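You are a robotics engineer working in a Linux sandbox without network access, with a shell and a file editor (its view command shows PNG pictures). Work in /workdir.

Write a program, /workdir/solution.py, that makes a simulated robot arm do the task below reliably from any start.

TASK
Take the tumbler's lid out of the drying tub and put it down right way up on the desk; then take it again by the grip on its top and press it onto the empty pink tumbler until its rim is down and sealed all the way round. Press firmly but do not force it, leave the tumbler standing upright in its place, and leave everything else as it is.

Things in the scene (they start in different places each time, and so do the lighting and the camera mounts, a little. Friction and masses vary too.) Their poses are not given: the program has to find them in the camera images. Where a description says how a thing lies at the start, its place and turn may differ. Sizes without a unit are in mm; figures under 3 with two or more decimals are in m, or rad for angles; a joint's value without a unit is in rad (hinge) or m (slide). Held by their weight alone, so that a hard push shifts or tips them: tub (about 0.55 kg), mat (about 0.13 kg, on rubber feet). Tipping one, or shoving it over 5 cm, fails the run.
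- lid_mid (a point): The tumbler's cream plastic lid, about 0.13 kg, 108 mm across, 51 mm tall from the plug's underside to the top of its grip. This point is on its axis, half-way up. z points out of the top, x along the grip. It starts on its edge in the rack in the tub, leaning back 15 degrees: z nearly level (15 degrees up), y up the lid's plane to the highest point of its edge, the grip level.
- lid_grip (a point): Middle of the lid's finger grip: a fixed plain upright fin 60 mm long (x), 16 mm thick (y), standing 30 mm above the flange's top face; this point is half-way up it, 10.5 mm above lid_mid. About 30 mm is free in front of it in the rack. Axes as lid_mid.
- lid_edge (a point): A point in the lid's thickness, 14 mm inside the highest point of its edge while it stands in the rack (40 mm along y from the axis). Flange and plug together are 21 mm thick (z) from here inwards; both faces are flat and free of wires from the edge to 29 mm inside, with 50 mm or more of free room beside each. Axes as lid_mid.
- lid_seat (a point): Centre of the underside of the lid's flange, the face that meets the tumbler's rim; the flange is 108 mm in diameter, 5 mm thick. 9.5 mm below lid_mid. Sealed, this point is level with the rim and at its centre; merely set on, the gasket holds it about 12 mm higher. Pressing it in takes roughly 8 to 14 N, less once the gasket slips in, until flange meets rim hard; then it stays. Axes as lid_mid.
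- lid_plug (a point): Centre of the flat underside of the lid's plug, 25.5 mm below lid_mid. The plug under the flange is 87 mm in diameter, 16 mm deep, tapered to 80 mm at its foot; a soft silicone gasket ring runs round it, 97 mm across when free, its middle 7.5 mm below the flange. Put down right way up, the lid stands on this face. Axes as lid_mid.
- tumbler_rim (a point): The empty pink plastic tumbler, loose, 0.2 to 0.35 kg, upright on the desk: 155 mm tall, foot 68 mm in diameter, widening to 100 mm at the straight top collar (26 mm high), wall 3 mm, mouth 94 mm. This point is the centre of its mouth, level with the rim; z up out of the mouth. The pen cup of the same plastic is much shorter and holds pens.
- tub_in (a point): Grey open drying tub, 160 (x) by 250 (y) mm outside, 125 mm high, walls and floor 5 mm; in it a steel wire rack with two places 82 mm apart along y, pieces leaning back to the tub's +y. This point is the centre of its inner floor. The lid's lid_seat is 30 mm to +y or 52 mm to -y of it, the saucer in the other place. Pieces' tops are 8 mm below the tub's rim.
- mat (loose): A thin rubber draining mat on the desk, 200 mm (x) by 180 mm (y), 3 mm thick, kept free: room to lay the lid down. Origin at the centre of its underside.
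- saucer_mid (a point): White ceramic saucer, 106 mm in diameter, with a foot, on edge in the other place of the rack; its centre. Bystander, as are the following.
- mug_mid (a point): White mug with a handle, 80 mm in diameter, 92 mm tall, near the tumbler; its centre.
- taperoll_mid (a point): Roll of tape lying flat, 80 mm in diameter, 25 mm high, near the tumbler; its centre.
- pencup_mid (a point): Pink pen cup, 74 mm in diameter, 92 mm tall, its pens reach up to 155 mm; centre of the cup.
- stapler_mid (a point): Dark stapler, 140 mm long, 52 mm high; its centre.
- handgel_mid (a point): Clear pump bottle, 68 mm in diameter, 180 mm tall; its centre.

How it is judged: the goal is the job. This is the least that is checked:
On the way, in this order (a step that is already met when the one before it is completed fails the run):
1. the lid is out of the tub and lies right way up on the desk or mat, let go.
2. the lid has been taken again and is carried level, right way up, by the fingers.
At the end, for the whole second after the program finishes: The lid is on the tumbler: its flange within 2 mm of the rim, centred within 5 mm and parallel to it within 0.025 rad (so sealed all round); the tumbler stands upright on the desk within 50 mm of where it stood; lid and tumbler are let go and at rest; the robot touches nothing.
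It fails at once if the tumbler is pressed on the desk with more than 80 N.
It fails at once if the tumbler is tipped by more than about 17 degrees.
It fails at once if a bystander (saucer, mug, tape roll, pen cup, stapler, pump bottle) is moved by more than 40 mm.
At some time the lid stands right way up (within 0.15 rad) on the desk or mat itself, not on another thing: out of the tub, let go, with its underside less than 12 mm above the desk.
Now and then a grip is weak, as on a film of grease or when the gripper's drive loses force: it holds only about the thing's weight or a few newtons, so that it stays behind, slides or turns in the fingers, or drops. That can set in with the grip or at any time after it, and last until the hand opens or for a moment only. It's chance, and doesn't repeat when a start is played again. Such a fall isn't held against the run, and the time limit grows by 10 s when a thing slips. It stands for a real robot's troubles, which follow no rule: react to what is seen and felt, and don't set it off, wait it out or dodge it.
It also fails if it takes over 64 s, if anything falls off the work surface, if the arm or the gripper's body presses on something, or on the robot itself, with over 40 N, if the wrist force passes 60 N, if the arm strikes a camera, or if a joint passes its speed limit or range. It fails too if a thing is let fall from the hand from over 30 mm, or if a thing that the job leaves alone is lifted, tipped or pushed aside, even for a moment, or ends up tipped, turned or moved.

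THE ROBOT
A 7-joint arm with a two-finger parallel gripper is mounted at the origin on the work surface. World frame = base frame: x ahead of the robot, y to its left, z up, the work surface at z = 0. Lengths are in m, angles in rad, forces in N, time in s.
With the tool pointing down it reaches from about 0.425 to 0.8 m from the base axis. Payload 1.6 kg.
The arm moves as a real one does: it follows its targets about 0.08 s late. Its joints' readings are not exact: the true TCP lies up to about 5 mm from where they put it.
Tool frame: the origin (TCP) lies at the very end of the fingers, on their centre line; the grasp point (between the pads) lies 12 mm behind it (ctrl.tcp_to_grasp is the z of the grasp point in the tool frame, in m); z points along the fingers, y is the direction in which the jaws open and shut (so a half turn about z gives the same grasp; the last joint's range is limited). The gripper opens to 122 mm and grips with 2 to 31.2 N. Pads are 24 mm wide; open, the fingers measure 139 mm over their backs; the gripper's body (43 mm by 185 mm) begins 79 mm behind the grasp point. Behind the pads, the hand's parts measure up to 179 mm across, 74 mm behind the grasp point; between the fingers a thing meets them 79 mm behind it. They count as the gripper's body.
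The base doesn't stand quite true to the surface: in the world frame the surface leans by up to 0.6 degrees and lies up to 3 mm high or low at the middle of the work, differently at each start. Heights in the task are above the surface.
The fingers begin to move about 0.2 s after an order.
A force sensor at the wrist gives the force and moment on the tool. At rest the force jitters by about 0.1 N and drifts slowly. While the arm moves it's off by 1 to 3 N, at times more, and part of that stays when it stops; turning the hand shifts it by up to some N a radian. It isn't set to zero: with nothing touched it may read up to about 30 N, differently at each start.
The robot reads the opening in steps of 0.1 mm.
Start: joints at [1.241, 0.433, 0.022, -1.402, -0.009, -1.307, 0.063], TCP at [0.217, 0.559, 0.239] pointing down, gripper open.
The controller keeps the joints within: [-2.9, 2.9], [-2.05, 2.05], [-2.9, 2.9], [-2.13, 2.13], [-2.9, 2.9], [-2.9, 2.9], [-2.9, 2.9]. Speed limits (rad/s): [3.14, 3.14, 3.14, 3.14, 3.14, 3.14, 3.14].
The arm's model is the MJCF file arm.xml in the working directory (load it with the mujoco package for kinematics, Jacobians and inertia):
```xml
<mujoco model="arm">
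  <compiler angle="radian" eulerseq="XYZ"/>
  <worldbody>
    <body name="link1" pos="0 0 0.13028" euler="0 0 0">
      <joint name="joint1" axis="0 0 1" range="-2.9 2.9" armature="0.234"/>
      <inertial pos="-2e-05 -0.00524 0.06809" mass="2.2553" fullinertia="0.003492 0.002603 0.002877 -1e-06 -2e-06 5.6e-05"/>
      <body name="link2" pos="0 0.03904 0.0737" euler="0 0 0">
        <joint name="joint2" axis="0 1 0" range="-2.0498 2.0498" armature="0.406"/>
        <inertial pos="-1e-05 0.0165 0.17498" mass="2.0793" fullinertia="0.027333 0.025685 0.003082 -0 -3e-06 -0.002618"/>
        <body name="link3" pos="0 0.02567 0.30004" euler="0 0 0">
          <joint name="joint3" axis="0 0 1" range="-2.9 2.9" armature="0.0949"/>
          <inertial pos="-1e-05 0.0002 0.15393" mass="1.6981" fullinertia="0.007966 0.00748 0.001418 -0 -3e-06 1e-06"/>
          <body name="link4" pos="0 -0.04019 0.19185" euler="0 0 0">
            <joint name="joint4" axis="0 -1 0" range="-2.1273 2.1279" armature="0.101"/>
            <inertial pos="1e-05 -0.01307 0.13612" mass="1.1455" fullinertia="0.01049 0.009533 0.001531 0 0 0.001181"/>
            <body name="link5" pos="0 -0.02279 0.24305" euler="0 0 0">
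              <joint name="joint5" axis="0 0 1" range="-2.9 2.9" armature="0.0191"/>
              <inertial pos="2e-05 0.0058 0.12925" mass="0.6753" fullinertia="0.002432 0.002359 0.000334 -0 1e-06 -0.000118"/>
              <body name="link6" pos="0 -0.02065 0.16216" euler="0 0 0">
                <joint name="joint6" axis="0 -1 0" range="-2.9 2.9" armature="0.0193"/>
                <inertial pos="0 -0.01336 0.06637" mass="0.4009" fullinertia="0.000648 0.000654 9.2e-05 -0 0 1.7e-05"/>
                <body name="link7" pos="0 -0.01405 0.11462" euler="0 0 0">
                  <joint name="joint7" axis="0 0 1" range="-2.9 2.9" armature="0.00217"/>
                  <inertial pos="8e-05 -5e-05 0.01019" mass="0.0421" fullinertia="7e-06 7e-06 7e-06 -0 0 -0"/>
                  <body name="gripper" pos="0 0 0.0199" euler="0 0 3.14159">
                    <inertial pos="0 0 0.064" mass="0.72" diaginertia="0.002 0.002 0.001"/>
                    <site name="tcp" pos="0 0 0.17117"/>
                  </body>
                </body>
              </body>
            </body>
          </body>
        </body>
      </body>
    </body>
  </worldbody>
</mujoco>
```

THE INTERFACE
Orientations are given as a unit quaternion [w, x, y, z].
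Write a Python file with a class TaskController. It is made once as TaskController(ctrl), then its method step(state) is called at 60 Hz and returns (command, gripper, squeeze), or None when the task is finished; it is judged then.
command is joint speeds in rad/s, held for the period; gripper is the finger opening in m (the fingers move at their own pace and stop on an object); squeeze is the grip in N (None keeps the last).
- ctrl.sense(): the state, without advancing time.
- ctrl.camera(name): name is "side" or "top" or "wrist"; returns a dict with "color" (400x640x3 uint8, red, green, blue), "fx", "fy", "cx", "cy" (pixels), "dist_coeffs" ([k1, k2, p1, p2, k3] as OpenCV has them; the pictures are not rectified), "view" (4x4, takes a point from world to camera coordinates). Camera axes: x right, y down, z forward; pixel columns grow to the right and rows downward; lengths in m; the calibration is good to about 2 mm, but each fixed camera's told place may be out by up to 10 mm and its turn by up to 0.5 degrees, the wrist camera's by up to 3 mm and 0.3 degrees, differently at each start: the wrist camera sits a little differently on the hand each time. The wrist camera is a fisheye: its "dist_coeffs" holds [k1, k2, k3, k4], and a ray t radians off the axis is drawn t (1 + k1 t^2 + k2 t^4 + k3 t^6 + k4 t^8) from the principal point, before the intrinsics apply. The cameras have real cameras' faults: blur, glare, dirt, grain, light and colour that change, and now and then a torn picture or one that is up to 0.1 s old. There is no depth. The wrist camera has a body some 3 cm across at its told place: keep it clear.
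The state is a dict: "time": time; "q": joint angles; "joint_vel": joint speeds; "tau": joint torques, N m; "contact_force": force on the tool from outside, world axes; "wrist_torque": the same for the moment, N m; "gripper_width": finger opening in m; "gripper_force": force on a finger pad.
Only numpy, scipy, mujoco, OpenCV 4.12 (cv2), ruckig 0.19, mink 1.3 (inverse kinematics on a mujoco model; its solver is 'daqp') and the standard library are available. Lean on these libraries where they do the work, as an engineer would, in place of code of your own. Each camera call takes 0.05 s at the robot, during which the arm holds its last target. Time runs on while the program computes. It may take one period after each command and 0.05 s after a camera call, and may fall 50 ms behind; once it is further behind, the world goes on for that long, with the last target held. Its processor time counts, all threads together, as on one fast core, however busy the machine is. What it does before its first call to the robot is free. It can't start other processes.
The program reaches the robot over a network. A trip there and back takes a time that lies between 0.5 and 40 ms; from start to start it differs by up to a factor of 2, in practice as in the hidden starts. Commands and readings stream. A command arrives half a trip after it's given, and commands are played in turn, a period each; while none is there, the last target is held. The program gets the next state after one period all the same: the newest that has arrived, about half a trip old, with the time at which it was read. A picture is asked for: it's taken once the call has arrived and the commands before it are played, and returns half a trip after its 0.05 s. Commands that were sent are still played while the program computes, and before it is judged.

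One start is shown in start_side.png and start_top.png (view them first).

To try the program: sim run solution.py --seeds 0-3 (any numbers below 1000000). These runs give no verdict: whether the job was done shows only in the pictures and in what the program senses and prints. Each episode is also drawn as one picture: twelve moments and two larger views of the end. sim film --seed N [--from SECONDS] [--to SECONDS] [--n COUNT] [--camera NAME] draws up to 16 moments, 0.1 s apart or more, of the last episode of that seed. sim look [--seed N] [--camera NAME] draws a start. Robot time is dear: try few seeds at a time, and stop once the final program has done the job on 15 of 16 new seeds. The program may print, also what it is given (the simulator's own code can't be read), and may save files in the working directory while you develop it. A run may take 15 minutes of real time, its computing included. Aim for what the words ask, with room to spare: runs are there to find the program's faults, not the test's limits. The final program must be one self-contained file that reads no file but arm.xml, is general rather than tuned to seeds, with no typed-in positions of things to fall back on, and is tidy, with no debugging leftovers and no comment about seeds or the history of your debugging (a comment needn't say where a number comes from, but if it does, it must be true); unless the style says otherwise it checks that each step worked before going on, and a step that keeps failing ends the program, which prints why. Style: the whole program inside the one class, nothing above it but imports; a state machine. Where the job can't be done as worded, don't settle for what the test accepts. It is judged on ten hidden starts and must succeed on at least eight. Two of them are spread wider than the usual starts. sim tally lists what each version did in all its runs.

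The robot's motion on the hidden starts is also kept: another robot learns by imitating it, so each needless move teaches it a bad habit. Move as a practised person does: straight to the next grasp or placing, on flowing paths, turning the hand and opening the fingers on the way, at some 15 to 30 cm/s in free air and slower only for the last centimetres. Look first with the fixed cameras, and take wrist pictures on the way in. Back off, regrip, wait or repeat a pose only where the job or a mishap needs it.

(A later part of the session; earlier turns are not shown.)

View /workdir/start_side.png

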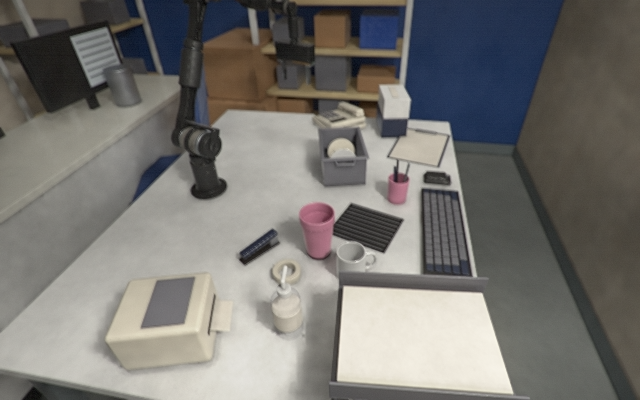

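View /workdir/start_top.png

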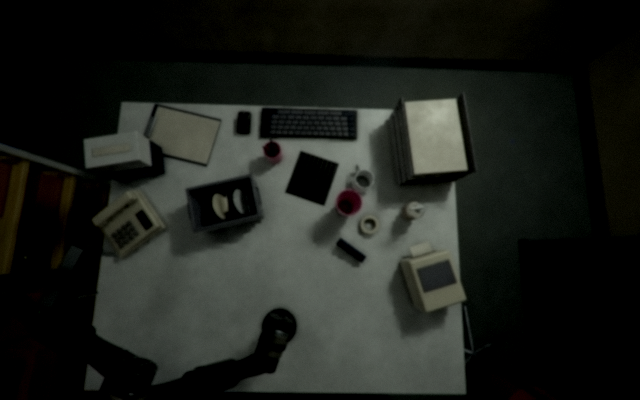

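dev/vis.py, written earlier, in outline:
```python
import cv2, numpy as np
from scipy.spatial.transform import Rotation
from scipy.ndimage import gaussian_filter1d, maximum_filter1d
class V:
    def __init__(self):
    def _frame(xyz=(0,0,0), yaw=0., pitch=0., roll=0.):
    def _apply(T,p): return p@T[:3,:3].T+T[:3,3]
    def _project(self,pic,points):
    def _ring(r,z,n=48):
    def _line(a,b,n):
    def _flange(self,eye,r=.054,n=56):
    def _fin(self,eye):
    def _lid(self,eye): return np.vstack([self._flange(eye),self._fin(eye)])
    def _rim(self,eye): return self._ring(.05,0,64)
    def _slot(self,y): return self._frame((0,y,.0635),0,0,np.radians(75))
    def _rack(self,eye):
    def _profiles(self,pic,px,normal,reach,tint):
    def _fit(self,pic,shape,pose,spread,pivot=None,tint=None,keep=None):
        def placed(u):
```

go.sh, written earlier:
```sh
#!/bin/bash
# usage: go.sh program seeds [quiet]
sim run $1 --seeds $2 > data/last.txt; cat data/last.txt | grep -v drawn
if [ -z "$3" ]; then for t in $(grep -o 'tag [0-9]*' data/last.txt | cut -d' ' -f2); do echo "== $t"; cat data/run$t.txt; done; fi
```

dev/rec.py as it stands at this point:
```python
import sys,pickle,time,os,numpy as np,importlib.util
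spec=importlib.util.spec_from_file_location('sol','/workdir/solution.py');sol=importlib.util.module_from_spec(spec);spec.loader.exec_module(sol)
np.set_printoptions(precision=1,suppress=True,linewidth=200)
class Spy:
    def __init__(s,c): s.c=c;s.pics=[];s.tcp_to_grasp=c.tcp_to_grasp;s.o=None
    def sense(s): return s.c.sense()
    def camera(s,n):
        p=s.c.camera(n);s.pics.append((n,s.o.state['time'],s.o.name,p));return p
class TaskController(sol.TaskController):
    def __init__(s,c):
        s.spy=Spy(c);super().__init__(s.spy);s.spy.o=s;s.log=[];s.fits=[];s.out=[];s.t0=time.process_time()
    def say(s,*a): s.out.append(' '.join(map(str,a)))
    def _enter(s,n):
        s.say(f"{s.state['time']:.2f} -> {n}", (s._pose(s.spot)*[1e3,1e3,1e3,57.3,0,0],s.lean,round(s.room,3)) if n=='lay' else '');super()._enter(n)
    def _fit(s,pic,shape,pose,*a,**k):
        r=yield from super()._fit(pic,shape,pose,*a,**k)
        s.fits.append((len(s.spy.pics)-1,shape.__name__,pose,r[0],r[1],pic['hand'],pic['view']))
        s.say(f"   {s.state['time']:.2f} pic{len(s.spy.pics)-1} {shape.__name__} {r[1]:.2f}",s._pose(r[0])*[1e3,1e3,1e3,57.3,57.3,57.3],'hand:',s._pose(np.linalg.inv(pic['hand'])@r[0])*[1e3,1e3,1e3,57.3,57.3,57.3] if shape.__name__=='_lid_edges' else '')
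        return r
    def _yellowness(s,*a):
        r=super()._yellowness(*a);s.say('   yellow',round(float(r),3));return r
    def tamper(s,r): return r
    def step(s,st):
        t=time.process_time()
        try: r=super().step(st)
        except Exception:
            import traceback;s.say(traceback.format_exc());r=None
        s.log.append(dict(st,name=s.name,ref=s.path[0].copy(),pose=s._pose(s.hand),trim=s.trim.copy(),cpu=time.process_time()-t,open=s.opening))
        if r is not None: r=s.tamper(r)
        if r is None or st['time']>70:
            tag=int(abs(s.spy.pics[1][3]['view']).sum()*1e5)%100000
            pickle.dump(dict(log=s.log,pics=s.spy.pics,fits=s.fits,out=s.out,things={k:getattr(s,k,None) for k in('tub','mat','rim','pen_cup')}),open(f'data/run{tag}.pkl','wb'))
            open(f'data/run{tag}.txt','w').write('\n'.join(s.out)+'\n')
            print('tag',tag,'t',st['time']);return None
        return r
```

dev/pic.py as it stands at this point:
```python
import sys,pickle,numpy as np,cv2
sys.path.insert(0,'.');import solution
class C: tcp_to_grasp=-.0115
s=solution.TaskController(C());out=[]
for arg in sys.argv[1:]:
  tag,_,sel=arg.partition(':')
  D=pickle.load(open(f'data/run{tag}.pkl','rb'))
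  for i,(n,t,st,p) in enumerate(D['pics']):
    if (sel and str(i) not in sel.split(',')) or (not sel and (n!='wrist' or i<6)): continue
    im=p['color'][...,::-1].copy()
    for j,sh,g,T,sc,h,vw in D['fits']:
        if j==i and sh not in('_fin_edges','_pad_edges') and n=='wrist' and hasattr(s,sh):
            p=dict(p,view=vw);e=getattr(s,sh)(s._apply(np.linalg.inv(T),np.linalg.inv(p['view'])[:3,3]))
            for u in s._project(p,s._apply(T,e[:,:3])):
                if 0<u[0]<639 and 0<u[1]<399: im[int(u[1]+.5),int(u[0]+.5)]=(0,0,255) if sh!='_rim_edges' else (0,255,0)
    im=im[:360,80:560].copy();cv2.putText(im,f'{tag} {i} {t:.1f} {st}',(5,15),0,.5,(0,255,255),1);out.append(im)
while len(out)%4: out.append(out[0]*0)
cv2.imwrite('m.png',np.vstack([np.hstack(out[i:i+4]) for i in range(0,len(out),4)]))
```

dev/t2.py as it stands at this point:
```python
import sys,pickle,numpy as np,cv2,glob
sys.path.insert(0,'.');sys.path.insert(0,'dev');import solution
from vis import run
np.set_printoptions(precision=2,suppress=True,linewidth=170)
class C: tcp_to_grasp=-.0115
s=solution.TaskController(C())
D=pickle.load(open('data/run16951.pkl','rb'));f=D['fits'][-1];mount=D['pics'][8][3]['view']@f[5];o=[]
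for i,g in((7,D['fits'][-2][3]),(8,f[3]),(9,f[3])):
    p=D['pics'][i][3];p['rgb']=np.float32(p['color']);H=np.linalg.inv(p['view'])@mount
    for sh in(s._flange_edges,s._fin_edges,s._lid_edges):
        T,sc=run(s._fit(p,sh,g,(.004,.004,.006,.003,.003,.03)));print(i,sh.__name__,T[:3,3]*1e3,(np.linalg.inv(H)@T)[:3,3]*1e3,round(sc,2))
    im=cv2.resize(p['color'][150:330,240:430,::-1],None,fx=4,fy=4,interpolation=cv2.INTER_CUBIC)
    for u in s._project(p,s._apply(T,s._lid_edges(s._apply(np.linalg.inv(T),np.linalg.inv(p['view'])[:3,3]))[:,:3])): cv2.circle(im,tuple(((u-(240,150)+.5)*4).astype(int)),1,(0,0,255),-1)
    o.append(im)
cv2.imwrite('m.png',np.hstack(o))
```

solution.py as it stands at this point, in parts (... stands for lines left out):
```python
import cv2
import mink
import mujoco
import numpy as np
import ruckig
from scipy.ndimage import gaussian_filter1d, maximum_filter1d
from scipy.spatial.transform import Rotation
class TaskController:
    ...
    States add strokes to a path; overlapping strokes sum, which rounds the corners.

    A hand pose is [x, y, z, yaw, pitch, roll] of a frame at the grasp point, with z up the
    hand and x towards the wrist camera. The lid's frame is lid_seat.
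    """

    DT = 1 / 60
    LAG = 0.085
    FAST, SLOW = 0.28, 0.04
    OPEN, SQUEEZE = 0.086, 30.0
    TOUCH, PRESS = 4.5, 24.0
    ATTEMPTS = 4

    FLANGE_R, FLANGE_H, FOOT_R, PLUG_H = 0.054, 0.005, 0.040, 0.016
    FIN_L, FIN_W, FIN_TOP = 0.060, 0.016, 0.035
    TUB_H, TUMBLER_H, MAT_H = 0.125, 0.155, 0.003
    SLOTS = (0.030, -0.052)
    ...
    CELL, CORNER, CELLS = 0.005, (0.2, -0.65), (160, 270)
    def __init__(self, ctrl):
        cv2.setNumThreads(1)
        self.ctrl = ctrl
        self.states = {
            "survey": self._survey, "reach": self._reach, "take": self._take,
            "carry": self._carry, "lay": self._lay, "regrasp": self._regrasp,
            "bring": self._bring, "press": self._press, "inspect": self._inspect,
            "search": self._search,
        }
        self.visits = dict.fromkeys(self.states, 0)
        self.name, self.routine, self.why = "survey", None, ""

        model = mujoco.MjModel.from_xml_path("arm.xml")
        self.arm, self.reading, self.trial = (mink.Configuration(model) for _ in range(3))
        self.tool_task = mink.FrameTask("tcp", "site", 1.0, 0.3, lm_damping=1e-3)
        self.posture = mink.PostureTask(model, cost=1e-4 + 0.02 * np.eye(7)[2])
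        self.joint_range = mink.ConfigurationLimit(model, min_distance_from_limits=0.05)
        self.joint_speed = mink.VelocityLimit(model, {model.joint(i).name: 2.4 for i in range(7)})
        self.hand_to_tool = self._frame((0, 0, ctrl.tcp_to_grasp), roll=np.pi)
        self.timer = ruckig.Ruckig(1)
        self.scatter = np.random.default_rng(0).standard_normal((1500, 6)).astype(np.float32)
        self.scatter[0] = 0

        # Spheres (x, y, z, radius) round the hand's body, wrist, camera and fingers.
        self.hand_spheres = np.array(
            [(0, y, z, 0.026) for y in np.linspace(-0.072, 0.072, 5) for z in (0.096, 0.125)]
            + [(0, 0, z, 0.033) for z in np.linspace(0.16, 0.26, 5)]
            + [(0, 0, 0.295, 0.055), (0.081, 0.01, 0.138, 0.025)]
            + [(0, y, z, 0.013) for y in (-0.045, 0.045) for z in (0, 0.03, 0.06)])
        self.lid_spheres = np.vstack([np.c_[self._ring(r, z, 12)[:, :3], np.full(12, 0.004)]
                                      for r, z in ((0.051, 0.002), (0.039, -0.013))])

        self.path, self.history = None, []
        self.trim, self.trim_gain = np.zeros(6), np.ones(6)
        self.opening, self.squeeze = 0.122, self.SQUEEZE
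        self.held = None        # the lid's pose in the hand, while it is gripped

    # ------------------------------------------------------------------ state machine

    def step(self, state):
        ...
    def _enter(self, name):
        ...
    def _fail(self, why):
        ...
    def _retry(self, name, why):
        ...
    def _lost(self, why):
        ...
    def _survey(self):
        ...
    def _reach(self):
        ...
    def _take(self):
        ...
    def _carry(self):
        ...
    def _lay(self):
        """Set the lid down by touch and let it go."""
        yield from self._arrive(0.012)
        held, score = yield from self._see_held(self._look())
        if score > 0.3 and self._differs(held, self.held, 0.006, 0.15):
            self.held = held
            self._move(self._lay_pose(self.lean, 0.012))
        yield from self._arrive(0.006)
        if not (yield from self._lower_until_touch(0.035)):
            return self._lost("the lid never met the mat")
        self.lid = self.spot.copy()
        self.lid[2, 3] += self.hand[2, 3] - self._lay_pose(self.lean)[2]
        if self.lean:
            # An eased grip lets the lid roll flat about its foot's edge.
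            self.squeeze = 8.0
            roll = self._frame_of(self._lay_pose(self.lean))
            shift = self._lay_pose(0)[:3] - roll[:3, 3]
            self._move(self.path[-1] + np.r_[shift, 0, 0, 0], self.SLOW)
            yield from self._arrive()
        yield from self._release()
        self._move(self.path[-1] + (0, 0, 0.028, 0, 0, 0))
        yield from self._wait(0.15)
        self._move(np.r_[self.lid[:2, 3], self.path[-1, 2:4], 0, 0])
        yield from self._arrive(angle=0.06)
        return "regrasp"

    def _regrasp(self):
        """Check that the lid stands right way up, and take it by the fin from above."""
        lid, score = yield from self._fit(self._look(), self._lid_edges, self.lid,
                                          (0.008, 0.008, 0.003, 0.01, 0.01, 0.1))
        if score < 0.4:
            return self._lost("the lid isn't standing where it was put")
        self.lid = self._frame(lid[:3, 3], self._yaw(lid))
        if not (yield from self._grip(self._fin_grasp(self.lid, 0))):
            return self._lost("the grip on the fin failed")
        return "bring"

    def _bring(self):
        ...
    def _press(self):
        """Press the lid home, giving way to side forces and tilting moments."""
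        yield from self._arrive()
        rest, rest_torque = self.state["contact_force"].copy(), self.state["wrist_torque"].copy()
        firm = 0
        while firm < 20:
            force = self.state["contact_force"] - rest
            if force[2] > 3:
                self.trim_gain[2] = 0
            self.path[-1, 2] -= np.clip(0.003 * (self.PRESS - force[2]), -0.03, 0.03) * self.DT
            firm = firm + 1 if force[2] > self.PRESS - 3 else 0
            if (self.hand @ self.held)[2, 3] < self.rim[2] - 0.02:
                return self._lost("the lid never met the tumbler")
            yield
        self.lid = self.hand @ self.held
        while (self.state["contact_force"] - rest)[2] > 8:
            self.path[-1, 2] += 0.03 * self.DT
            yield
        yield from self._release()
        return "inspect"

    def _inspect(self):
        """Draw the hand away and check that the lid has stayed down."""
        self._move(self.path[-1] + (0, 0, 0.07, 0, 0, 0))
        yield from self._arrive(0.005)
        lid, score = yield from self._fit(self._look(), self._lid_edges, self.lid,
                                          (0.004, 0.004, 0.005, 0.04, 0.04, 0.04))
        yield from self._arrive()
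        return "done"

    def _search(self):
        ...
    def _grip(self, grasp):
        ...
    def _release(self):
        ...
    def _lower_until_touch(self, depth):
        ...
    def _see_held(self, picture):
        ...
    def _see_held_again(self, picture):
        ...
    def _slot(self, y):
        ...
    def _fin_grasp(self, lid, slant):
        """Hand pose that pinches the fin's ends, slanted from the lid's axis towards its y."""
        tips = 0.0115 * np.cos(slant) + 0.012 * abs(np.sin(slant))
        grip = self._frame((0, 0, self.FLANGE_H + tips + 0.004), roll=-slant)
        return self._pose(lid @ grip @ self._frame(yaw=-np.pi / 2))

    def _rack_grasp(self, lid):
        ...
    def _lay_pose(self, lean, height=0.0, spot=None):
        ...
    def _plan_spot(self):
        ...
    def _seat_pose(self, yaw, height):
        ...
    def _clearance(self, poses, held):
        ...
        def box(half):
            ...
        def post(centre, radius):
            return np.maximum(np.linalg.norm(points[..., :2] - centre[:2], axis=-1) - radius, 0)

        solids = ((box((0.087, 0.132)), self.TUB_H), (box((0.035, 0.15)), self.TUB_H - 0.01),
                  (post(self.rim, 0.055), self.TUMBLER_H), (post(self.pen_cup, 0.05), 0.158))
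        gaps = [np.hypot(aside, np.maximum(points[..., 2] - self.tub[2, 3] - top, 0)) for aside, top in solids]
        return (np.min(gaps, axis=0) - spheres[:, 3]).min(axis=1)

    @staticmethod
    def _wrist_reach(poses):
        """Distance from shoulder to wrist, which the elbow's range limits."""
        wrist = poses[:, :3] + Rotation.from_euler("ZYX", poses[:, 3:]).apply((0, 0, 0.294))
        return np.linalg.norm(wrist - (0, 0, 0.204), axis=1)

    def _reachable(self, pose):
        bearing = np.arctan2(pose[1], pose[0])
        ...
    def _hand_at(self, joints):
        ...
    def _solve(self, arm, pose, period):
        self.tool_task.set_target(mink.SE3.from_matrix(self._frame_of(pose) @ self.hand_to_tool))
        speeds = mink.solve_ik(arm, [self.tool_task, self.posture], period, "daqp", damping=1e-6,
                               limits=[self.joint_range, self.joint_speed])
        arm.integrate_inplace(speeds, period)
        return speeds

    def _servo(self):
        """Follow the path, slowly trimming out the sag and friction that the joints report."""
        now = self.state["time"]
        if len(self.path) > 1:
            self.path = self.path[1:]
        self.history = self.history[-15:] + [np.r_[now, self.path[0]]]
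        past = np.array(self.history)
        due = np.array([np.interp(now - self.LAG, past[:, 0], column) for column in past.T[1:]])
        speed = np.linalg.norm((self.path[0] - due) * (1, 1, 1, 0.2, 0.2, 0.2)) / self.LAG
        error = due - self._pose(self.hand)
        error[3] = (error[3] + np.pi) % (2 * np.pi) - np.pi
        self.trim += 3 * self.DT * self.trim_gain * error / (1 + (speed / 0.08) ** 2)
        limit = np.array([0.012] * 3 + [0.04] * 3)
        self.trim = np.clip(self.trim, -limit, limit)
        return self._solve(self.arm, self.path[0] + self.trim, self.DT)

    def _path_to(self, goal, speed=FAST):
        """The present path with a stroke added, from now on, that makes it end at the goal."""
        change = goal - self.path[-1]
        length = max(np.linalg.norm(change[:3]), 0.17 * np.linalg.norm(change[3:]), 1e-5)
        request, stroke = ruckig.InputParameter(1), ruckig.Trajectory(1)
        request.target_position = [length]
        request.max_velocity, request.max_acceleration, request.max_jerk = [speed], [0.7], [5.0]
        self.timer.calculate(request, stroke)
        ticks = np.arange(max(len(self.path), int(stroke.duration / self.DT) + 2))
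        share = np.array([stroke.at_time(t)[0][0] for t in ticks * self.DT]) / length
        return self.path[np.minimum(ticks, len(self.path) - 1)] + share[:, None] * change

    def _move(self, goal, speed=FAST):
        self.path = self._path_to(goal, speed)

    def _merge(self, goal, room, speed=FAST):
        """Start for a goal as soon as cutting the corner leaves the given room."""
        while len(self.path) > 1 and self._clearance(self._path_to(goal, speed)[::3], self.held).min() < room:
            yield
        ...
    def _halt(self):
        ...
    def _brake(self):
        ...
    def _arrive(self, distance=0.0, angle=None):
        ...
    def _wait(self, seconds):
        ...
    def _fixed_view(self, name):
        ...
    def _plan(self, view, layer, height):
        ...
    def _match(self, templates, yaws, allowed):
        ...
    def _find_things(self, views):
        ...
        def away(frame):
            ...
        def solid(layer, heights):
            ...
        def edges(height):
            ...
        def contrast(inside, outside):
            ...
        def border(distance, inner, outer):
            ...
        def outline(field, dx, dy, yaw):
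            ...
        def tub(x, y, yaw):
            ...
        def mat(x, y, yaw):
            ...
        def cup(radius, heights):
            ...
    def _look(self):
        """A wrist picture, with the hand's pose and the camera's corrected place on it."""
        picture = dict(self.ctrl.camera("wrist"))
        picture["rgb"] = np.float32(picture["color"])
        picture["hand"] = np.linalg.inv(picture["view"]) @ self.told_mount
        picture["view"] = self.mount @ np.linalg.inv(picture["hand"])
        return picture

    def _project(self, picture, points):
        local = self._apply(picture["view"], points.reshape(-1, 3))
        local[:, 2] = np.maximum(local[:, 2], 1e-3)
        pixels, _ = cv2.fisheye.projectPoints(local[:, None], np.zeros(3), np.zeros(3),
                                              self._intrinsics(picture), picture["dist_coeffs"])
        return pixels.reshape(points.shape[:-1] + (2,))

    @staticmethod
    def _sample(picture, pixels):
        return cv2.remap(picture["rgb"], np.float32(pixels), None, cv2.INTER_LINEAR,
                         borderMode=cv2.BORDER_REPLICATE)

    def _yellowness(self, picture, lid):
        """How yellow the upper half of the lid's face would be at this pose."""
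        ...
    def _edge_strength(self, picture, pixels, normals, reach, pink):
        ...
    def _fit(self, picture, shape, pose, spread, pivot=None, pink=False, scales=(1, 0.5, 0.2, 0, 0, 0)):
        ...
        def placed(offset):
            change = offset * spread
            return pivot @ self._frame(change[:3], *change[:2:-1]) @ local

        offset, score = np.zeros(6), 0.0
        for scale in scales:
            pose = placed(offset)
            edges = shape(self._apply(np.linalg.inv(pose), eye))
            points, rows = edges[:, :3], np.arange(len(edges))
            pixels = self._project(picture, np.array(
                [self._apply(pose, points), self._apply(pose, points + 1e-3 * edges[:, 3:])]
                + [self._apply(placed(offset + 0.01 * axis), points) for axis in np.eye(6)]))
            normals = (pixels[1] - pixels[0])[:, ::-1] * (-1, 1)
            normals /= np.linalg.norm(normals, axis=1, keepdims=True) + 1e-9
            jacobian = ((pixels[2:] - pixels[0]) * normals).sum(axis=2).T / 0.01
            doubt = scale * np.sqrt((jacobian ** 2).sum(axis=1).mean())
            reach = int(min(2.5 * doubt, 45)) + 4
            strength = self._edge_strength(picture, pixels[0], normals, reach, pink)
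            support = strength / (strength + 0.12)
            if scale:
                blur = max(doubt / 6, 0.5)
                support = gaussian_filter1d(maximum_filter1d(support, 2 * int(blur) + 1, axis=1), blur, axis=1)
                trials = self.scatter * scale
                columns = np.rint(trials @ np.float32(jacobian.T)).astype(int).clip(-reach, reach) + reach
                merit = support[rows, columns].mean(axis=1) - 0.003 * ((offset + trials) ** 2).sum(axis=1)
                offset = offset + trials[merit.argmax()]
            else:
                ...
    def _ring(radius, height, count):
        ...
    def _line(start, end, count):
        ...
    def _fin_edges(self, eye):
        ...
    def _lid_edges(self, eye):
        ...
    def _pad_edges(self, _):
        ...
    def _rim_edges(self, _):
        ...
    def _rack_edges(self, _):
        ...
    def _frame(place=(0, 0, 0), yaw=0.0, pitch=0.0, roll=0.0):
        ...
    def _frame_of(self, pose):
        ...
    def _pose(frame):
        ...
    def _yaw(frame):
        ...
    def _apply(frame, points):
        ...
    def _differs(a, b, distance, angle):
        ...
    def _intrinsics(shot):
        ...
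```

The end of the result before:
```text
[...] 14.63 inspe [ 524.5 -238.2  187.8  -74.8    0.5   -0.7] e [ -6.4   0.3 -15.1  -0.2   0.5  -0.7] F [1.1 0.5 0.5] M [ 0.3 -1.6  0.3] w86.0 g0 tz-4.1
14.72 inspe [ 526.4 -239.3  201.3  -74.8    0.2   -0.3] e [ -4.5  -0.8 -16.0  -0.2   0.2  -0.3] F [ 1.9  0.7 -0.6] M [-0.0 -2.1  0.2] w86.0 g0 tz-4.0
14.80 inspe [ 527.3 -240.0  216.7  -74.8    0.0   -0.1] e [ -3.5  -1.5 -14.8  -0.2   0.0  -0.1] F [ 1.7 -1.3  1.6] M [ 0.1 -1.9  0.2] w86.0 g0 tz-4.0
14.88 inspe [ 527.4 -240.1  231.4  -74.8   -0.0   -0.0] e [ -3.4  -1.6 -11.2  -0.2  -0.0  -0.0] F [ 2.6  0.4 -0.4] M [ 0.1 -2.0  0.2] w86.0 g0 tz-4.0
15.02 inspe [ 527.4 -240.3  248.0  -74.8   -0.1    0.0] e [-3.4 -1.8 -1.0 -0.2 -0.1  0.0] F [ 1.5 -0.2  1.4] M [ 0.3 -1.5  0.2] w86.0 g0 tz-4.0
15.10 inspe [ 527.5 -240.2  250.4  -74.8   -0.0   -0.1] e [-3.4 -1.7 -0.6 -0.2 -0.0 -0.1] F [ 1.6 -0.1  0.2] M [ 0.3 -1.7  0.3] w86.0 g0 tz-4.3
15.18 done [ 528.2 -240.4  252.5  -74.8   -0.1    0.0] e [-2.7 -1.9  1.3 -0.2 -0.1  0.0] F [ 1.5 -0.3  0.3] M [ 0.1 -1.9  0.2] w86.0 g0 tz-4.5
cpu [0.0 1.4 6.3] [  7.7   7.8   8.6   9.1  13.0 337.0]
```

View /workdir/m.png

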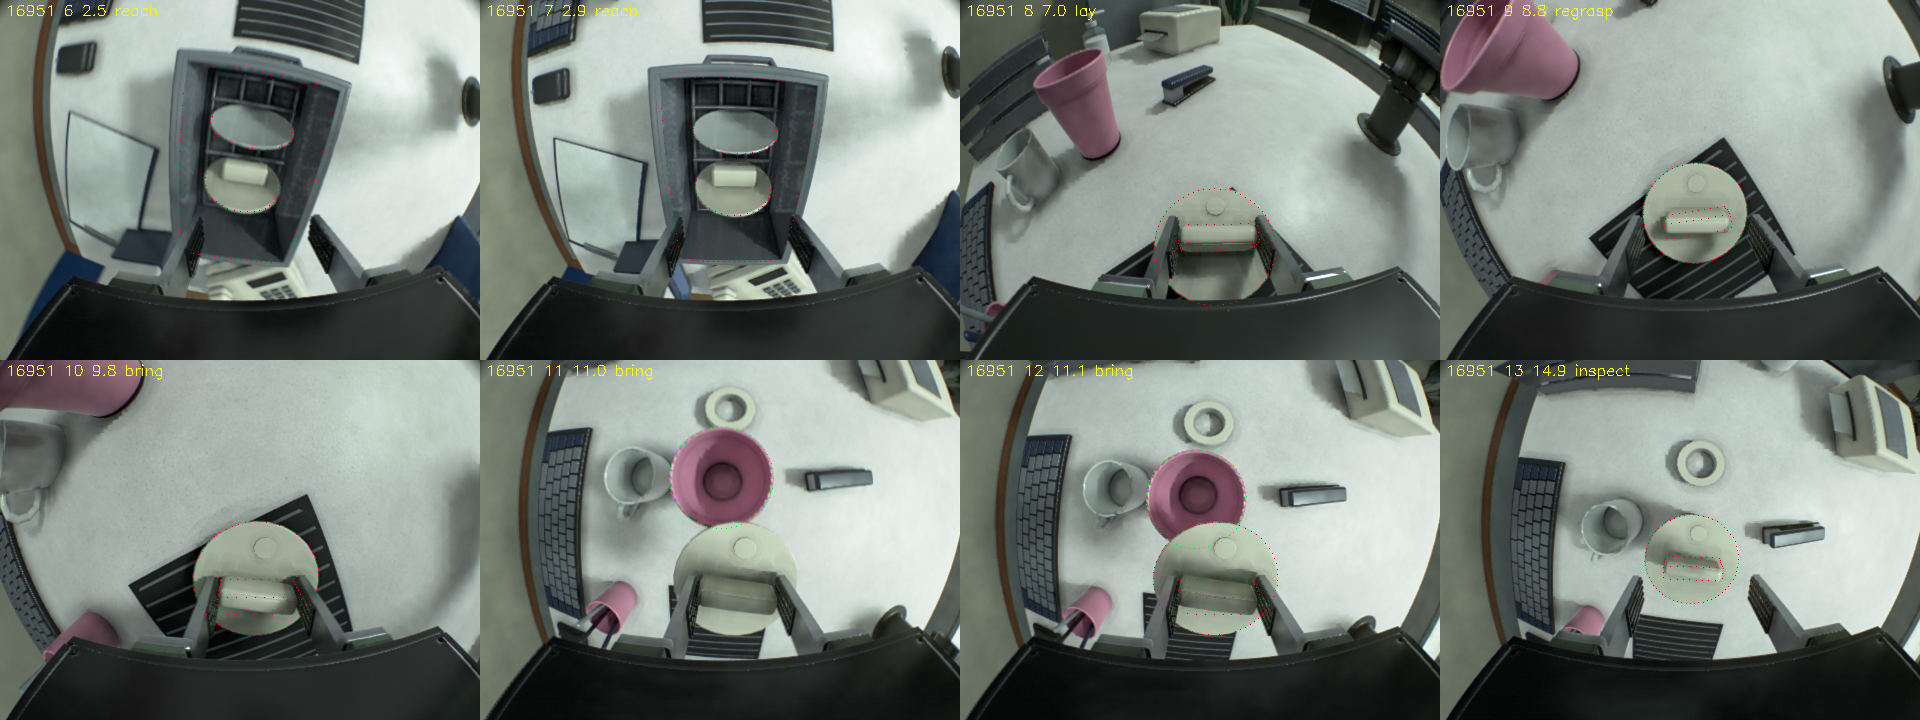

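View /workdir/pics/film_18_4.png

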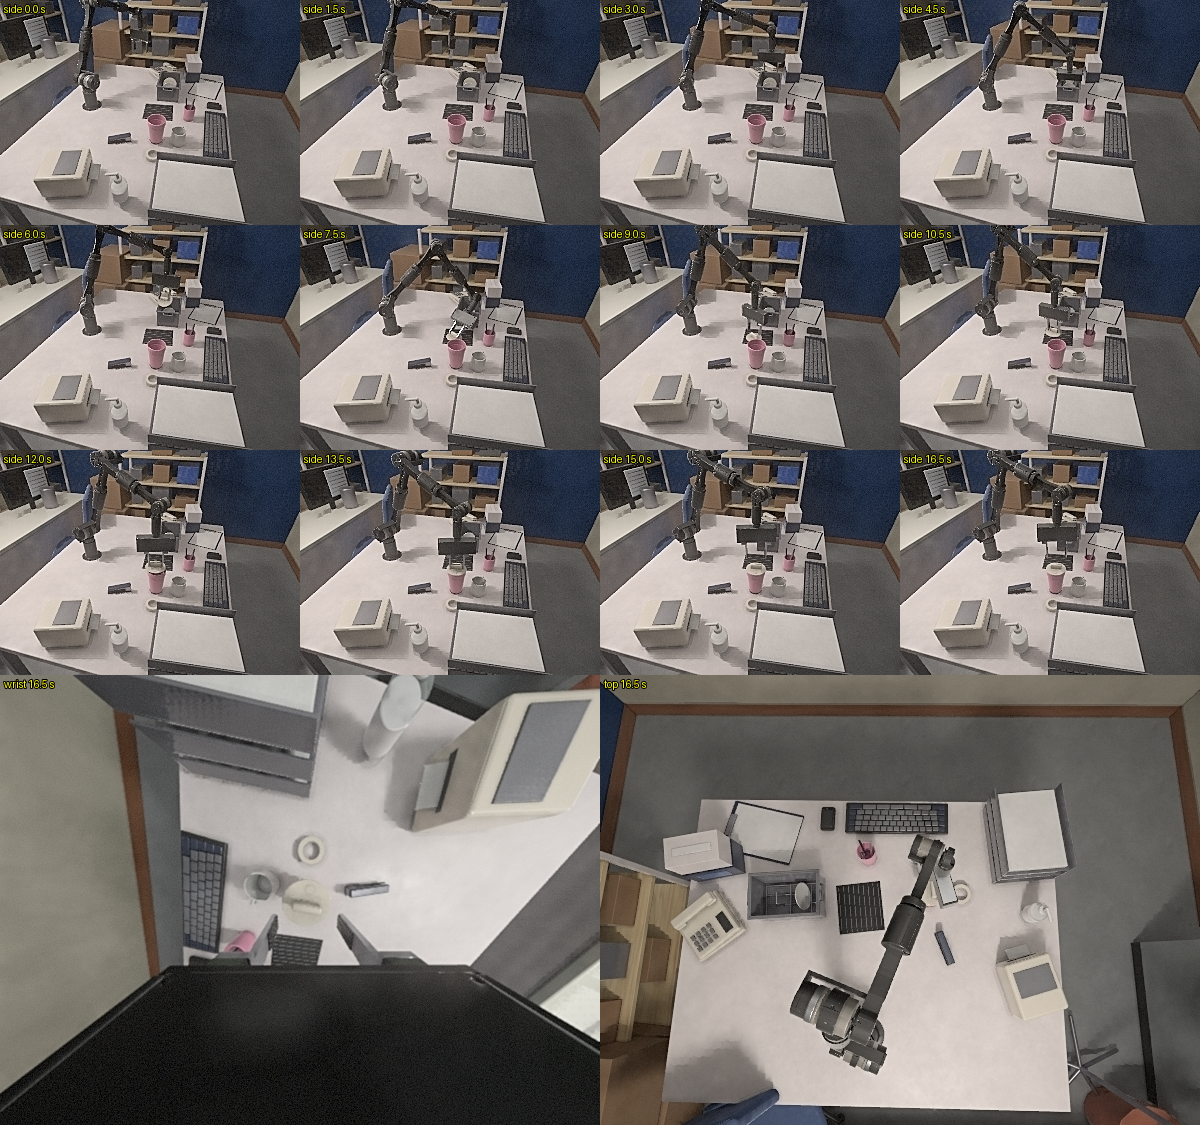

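```bash
cd /workdir; cat > dev/ed.py <<'E'
import re
s=open('/workdir/solution.py').read()
def rep(a,b):
    global s
    assert s.count(a)==1,(s.count(a),a);s=s.replace(a,b)
def fn(name,new):
    global s
    a=s.index(f'    def {name}(')
    m=re.compile(r'\n\n    (def |@|# ---)').search(s,a);s=s[:a]+new.strip('\n')+s[m.start():] if new else s[:a]+s[m.start()+2:]
def save(): open('/workdir/solution.py','w').write(s)
E
python - <<'E'
import sys;sys.path.insert(0,'dev')
from ed import *
fn('_servo','''
    def _servo(self):
        """Joint speeds that follow the path, making up for camera stalls, sag and the joints' give."""
        now = self.state["time"]
        if self.history:
            self.behind = min(self.behind + round((now - self.history[-1][0]) / self.DT) - 1, 4)
        ticks = 1 + np.clip(self.behind, 0, 2)
        self.behind = max(self.behind + 1 - ticks, 0)
        before = self.arm.q + self.lead
        for _ in range(ticks):
            self.path = self.path[1:] if len(self.path) > 1 else self.path
            speeds = self._solve(self.arm, self.path[0] + self.trim, self.DT)
            torque = np.zeros(7)
            mujoco.mj_makeM(self.arm.model, self.arm.data)
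            mujoco.mj_mulM(self.arm.model, self.arm.data, torque, (speeds - self.speeds) / self.DT)
            self.lead += 0.5 * (np.clip(torque * self.GIVE, -0.015, 0.015) - self.lead)
            self.speeds = speeds

        self.history = self.history[-15:] + [np.r_[now, self.path[0]]]
        past = np.array(self.history)
        due = np.array([np.interp(now - self.LAG, past[:, 0], column) for column in past.T[1:]])
        pace = np.linalg.norm((self.path[0] - due) * (1, 1, 1, 0.2, 0.2, 0.2)) / self.LAG
        error = due - self._pose(self.hand)
        error[3] = (error[3] + np.pi) % (2 * np.pi) - np.pi
        self.trim += 2.5 * self.DT * self.trim_gain * error / (1 + (pace / 0.08) ** 2)
        limit = np.array([0.012] * 3 + [0.04] * 3)
        self.trim = np.clip(self.trim, -limit, limit)
        command = (self.arm.q + self.lead - before) / self.DT
        return command * min(1, 2.9 / (abs(command).max() + 1e-9))
''')
rep('''    LAG = 0.085
''','''    LAG = 0.088
    GIVE = np.array([3.9, 0, 3.0, 0, 0, 0, 0]) * 1e-3     # rad per N m, of the joints that sway
''')
rep('''        self.path, self.history = None, []
''','''        self.path, self.history, self.behind = None, [], 0
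        self.speeds, self.lead = np.zeros(7), np.zeros(7)
''')
rep('''            edges = shape(self._apply(np.linalg.inv(pose), eye))
''','''            edges = shape(self._apply(np.linalg.inv(pose), eye))
            if shape != self._pad_edges:
                edges = edges[self._in_sight(picture, self._apply(pose, edges[:, :3]))]
            if len(edges) < 20:
                return pose, 0.0
''')
rep('''                trials = self.scatter * scale
                columns = np.rint(trials @ np.float32(jacobian.T)).astype(int).clip(-reach, reach) + reach
                merit = support[rows, columns].mean(axis=1) - 0.003 * ((offset + trials) ** 2).sum(axis=1)
                offset = offset + trials[merit.argmax()]
''','''                best = np.zeros(6)
                for trials in [self.scatter * scale] + 2 * self.sweeps:
                    trials = best + trials
                    columns = np.rint(trials @ jacobian.T).astype(int).clip(-reach, reach) + reach
                    merit = support[rows, columns].mean(axis=1) - 0.002 * ((offset + trials) ** 2).sum(axis=1)
                    best = trials[merit.argmax()]
                offset = offset + best
''')
rep('''        self.scatter = np.random.default_rng(0).standard_normal((1500, 6)).astype(np.float32)
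        self.scatter[0] = 0
''','''        self.scatter = np.vstack([np.zeros(6), np.random.default_rng(0).standard_normal((1200, 6))])
        self.sweeps = [np.outer(np.linspace(-1.2, 1.2, 21) ** 3, axis) for axis in np.eye(6)]
''')
rep('''    @staticmethod
    def _sample(''','''    def _in_sight(self, picture, points):
        """Which points are in the picture and not behind the fingers or the hand's body."""
        to_hand = np.linalg.inv(picture["hand"])
        eye = (to_hand @ np.linalg.inv(picture["view"]))[:3, 3]
        rays = self._apply(to_hand, points) - eye
        inner, outer = picture["opening"] / 2, picture["opening"] / 2 + 0.009
        boxes = np.array([[(-0.013, inner, -0.012), (0.013, outer, 0.08)],
                          [(-0.013, -outer, -0.012), (0.013, -inner, 0.08)],
                          [(-0.2, -0.093, 0.077), (0.022, 0.093, 0.2)]])
        cuts = (boxes[:, :, None] - eye) / (rays + 1e-12)
        enter, leave = cuts.min(axis=1).max(axis=2), cuts.max(axis=1).min(axis=2)
        hidden = ((enter < leave) & (enter > 0) & (enter < 1)).any(axis=0)
        pixels = self._project(picture, points)
        return ~hidden & (abs(pixels - (320, 200)) < (270, 197)).all(axis=1)

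    @staticmethod
    def _sample(''')
rep('''        picture["rgb"] = np.float32(picture["color"])
''','''        picture["rgb"], picture["opening"] = np.float32(picture["color"]), self.state["gripper_width"]
''')
rep('''        while (self.state["contact_force"] - rest)[2] > 8:
            self.path[-1, 2] += 0.03 * self.DT
            yield
        yield from self._release()
''','''        self._move(np.r_[self.path[-1, :2], self.hand[2, 3] + 0.003, self.path[-1, 3:]])
        yield from self._release()
''')
rep('''        yield from self._arrive()
        rest, rest_torque = self.state["contact_force"].copy(), self.state["wrist_torque"].copy()
''','''        yield from self._arrive()
        for _ in range(60):
            if np.linalg.norm(self.hand[:2, 3] - self.path[-1, :2]) < 0.002 and abs(self.state["joint_vel"][0]) < 0.02:
                break
            yield
        rest = self.state["contact_force"].copy()
''')
rep('(0.008, 0.008, 0.003, 0.01, 0.01, 0.1))','(0.008, 0.008, 0.003, 0.01, 0.01, 0.04))')
rep('self.FLANGE_H + tips + 0.004','self.FLANGE_H + tips + 0.0035')
save()
r=open('dev/rec.py').read()
r=r.replace("pic['hand'],pic['view']))","pic['hand'],pic['view'],a,k,pic['opening']))");open('dev/rec.py','w').write(r)
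r=open('dev/pic.py').read()
r=r.replace("sc,h,vw in","sc,h,vw,*_ in");open('dev/pic.py','w').write(r)
E
cat > dev/t3.py <<'E'
import sys,pickle,numpy as np,cv2,glob,time
sys.path.insert(0,'.');sys.path.insert(0,'dev');import solution
from vis import run
np.set_printoptions(precision=1,suppress=True,linewidth=170)
class C: tcp_to_grasp=-.0115
s=solution.TaskController(C());k=[1e3]*3+[57.3]*3
D=pickle.load(open('data/run16951.pkl','rb'))
for j,sh,g,T,sc,h,vw,*_ in D['fits']:
    if sh!='_lid_edges':continue
    p=dict(D['pics'][j][3],view=vw,hand=h,opening=.086 if j in(9,13) else .06);p['rgb']=np.float32(p['color'])
    t=time.process_time()
    if j==8: T,sc=run(s._fit(p,s._lid_edges,g,(0.004, 0.002, 0.004, 0.02, 0.2, 0.03),pivot=h))
    else: T,sc=run(s._fit(p,s._lid_edges,g,(0.008, 0.008, 0.003, 0.01, 0.01, 0.15)))
    print(j,s._pose(np.linalg.inv(h)@g)*k,s._pose(np.linalg.inv(h)@T)*k,round(sc,2),round(time.process_time()-t,3))
E
python dev/t3.py;  dev/go.sh dev/rec.py 0-3
```

```text
8 [-19.9   0.5 -15.5  89.9  -0.1  50.9] [-18.8   0.5 -20.8  89.2  -0.3  43.4] 0.44 0.012
9 [-14.5  -1.7 -53.5  89.2  -0.4   7.3] [ -7.8  -1.6 -57.3  87.1  -0.2   7.9] 0.61 0.012
10 [  0.8  -0.3 -19.2  89.8  -0.   -0.1] [  0.8  -0.3 -20.1  87.   -0.3   0.2] 0.63 0.012
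12 [  0.8  -0.3 -19.8  89.3  -0.1  -0.1] [ -0.1   0.3 -21.8  79.7   0.2   0.5] 0.57 0.011
13 [ -0.3   4.4 -85.3  89.2  -0.2  -0.1] [ -2.9   1.1 -85.   86.7  -0.1   0.1] 0.39 0.012
seed 0: ran (17.22 s, 0.25 s of it while the program computed)
  peaks (forces smoothed over 0.04 s; joint_speed as a share of its limit): {'wrist_N': 23.32, 'joint_speed': 0.49}
  printed:
    Done: the lid is sealed.
    tag 14310 t 15.925
seed 1: ran (16.37 s, 0.26 s of it while the program computed)
  peaks (forces smoothed over 0.04 s; joint_speed as a share of its limit): {'wrist_N': 24.08, 'joint_speed': 0.77}
  printed:
    Done: the lid is sealed.
    tag 15160 t 15.0667
seed 2: ran (17.72 s, 0.23 s of it while the program computed)
  peaks (forces smoothed over 0.04 s; joint_speed as a share of its limit): {'wrist_N': 21.39, 'joint_speed': 0.59}
  printed:
    Done: the lid is sealed.
    tag 22567 t 16.425
seed 3: ran (16.41 s, 0.25 s of it while the program computed)
  peaks (forces smoothed over 0.04 s; joint_speed as a share of its limit): {'wrist_N': 23.31, 'joint_speed': 0.77}
  printed:
    Done: the lid is sealed.
    tag 14784 t 15.1083
4 run
== 14310
0.00 -> survey 
   0.63 pic5 _pad_edges 0.80 [214.1 560.4 244.7  68.9   0.3   0.4] hand: 
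0.63 -> reach 
   2.95 pic6 _rack_edges 0.55 [513.7 375.3   0.6 -20.3   0.    0. ] hand: 
   2.98 pic6 _fin_edges 0.19 [524.  403.1  63.9 -20.3   0.   75. ] hand: 
   yellow -0.022
   3.02 pic6 _fin_edges 0.40 [494.9 326.2  63.9 -20.3   0.   75. ] hand: 
   yellow 0.066
   3.27 pic7 _rack_edges 0.57 [513.4 375.4   0.7 -20.2   0.    0. ] hand: 
3.27 -> take 
4.76 -> carry 
6.69 -> lay (array([535. , -95. ,  19.7, -20. ,   0. ,   0. ]), 0.0, 0.02)
   7.83 pic8 _lid_edges 0.62 [537.6 -93.7  56.3 -20.7  -1.3  -3.3] hand: [-19.1   0.1 -14.8  89.4  -0.6  47.2]
9.69 -> regrasp 
   9.84 pic9 _lid_edges 0.66 [536.  -94.1  23.7 -21.1   0.   -0.1] hand: [-11.8   1.4 -48.6  88.3  -0.1   7.3]
10.69 -> bring 
   10.84 pic10 _lid_edges 0.63 [535.5 -93.9  23.4 -21.2  -0.   -0. ] hand: [  4.7  -0.1 -19.8  89.4   0.   -0. ]
   12.16 pic11 _rim_edges 0.43 [ 442.7 -360.8  154.7    0.     0.     0. ] hand: 
   12.31 pic12 _rim_edges 0.42 [ 442.9 -360.1  156.     0.     0.     0. ] hand: 
   12.41 pic12 _lid_edges 0.49 [ 456.8 -307.6  205.4  -19.7    0.5   -0.5] hand: [  4.3  -0.1 -20.1  89.3   0.   -0. ]
12.41 -> press 
15.12 -> inspect 
   15.89 pic13 _lid_edges 0.43 [ 443.1 -360.5  157.4  -20.2    0.6   -0.4] hand: [  4.2   1.2 -80.9  88.3   0.5  -0.5]
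15.93 -> done 
== 15160
0.00 -> survey 
   0.65 pic5 _pad_edges 0.81 [210.  561.8 244.3  69.1   0.3   0.3] hand: 
0.65 -> reach 
   2.88 pic6 _rack_edges 0.54 [523.  265.9  -4.2 -11.8   0.    0. ] hand: 
   2.92 pic6 _fin_edges 0.52 [528.4 295.4  59.  -11.8   0.   75. ] hand: 
   yellow -0.012
   2.95 pic6 _fin_edges 0.25 [512.8 216.   59.3 -11.8   0.   75. ] hand: 
   yellow -0.14
   3.20 pic7 _rack_edges 0.59 [522.7 267.7  -4.8 -11.8   0.    0. ] hand: 
3.20 -> take 
4.58 -> carry 
6.33 -> lay (array([590. , -71. ,  14.2,  20. ,   0. ,   0. ]), 0.0, np.float64(0.018))
   7.47 pic8 _lid_edges 0.59 [592.1 -68.7  49.1  18.9  -2.2  -3.1] hand: [-21.1   0.3 -17.4  89.   -0.6  47.5]
9.28 -> regrasp 
   9.43 pic9 _lid_edges 0.65 [590.8 -70.7  19.6  18.3   0.2  -0.3] hand: [ -5.2   7.  -51.9  87.8  -0.4   6.1]
10.30 -> bring 
   10.45 pic10 _lid_edges 0.66 [591.  -70.9  19.   18.2   0.    0. ] hand: [  0.5  -0.1 -19.6  89.8  -0.1   0. ]
   11.62 pic11 _rim_edges 0.59 [ 552.2 -210.4  153.4    0.     0.     0. ] hand: 
   11.77 pic12 _rim_edges 0.51 [ 552.4 -210.7  153.6    0.     0.     0. ] hand: 
   11.87 pic12 _lid_edges 0.52 [ 568.2 -138.4  200.8   -9.7    0.1   -0.2] hand: [  0.3   0.1 -20.2  89.9  -0.1   0.1]
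11.87 -> press 
14.27 -> inspect 
   15.03 pic13 _lid_edges 0.51 [ 552.3 -210.4  153.6  -13.9    0.6    1.7] hand: [ -1.3   2.3 -82.   92.    0.3   1.4]
15.07 -> done 
== 22567
0.00 -> survey 
   0.62 pic5 _pad_edges 0.79 [215.  558.1 248.9  68.8  -0.1   0.3] hand: 
0.62 -> reach 
   3.16 pic6 _rack_edges 0.54 [439.3 185.1  -2.4 -41.4   0.    0. ] hand: 
   3.19 pic6 _fin_edges 0.47 [459.3 208.1  61.  -41.4   0.   75. ] hand: 
   yellow -0.006
   3.23 pic6 _fin_edges 0.09 [405.2 146.6  61.2 -41.4   0.   75. ] hand: 
   yellow -0.072
   3.52 pic7 _rack_edges 0.64 [440.9 187.6  -3.8 -41.7   0.    0. ] hand: 
   3.77 pic8 _rack_edges 0.56 [440.5 186.3  -2.6 -42.    0.    0. ] hand: 
3.77 -> take 
5.01 -> carry 
6.56 -> lay (array([612.3, -68.8,  16.4, -60. ,   0. ,   0. ]), 0.0, 0.02)
   7.69 pic9 _lid_edges 0.52 [611.7 -69.   51.  -60.4   0.7  -4.4] hand: [-24.4  -0.4  -9.1  90.8   0.6  64.5]
9.74 -> regrasp 
   9.89 pic10 _lid_edges 0.62 [612.4 -63.8  18.9 -62.2   0.4   0.2] hand: [-13.7  -9.  -50.3  88.3   0.2   7.1]
10.76 -> bring 
   10.91 pic11 _lid_edges 0.56 [611.7 -62.9  19.1 -62.3   0.1   0.1] hand: [  1.2  -0.2 -18.8  89.7   0.   -0.1]
   12.11 pic12 _rim_edges 0.53 [ 622.8 -302.2  151.     0.     0.     0. ] hand: 
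   12.26 pic13 _rim_edges 0.48 [ 622.8 -301.6  150.5    0.     0.     0. ] hand: 
   12.36 pic13 _lid_edges 0.48 [ 623.9 -239.4  202.4    2.1    0.9   -0.1] hand: [  1.3   0.1 -21.3  89.5   0.1  -0.2]
12.36 -> press 
15.62 -> inspect 
   16.39 pic14 _lid_edges 0.41 [ 621.2 -300.4  150.5    5.2    0.5    1. ] hand: [  5.1   3.  -72.3  89.4  -0.4  -0. ]
16.43 -> done 
== 14784
0.00 -> survey 
   0.63 pic5 _pad_edges 0.82 [216.7 561.  245.1  68.7   0.3   0.4] hand: 
0.63 -> reach 
   2.85 pic6 _rack_edges 0.64 [468.7 273.1  -5.1 -12.9   0.    0. ] hand: 
   2.88 pic6 _fin_edges 0.56 [476.  302.   58.1 -12.9   0.   75. ] hand: 
   yellow 0.091
   2.92 pic6 _fin_edges 0.14 [456.9 222.1  58.4 -12.9   0.   75. ] hand: 
   yellow -0.036
   3.17 pic7 _rack_edges 0.65 [468.9 273.5  -4.8 -13.    0.    0. ] hand: 
3.17 -> take 
4.61 -> carry 
6.39 -> lay (array([570. , -70. ,  14.2,  10. ,   0. ,   0. ]), 0.0, 0.02)
   7.53 pic8 _lid_edges 0.57 [574.  -65.6  48.5   9.4  -0.7  -3. ] hand: [-20.3   0.8 -16.9  90.   -0.1  47.4]
9.36 -> regrasp 
   9.51 pic9 _lid_edges 0.68 [571.3 -70.   18.9   9.5   0.   -0.3] hand: [-10.7   8.  -50.3  89.2  -0.8   6.3]
10.38 -> bring 
   10.53 pic10 _lid_edges 0.68 [571.1 -70.3  19.    9.3  -0.1  -0. ] hand: [ -1.1   0.2 -18.4  90.   -0.2  -0. ]
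   11.64 pic11 _rim_edges 0.54 [ 593.5 -255.5  152.6    0.     0.     0. ] hand: 
   11.79 pic12 _rim_edges 0.49 [ 593.6 -255.4  151.9    0.     0.     0. ] hand: 
   11.89 pic12 _lid_edges 0.52 [ 588.2 -192.8  205.7    8.3   -0.7   -0.7] hand: [ -1.7   0.3 -19.5  89.8  -0.3  -0. ]
11.89 -> press 
14.31 -> inspect 
   15.07 pic13 _lid_edges 0.52 [ 593.4 -255.1  153.5    7.6   -0.6   -0.2] hand: [ -4.5   3.2 -78.2  89.3  -0.9  -0.2]
15.11 -> done
```

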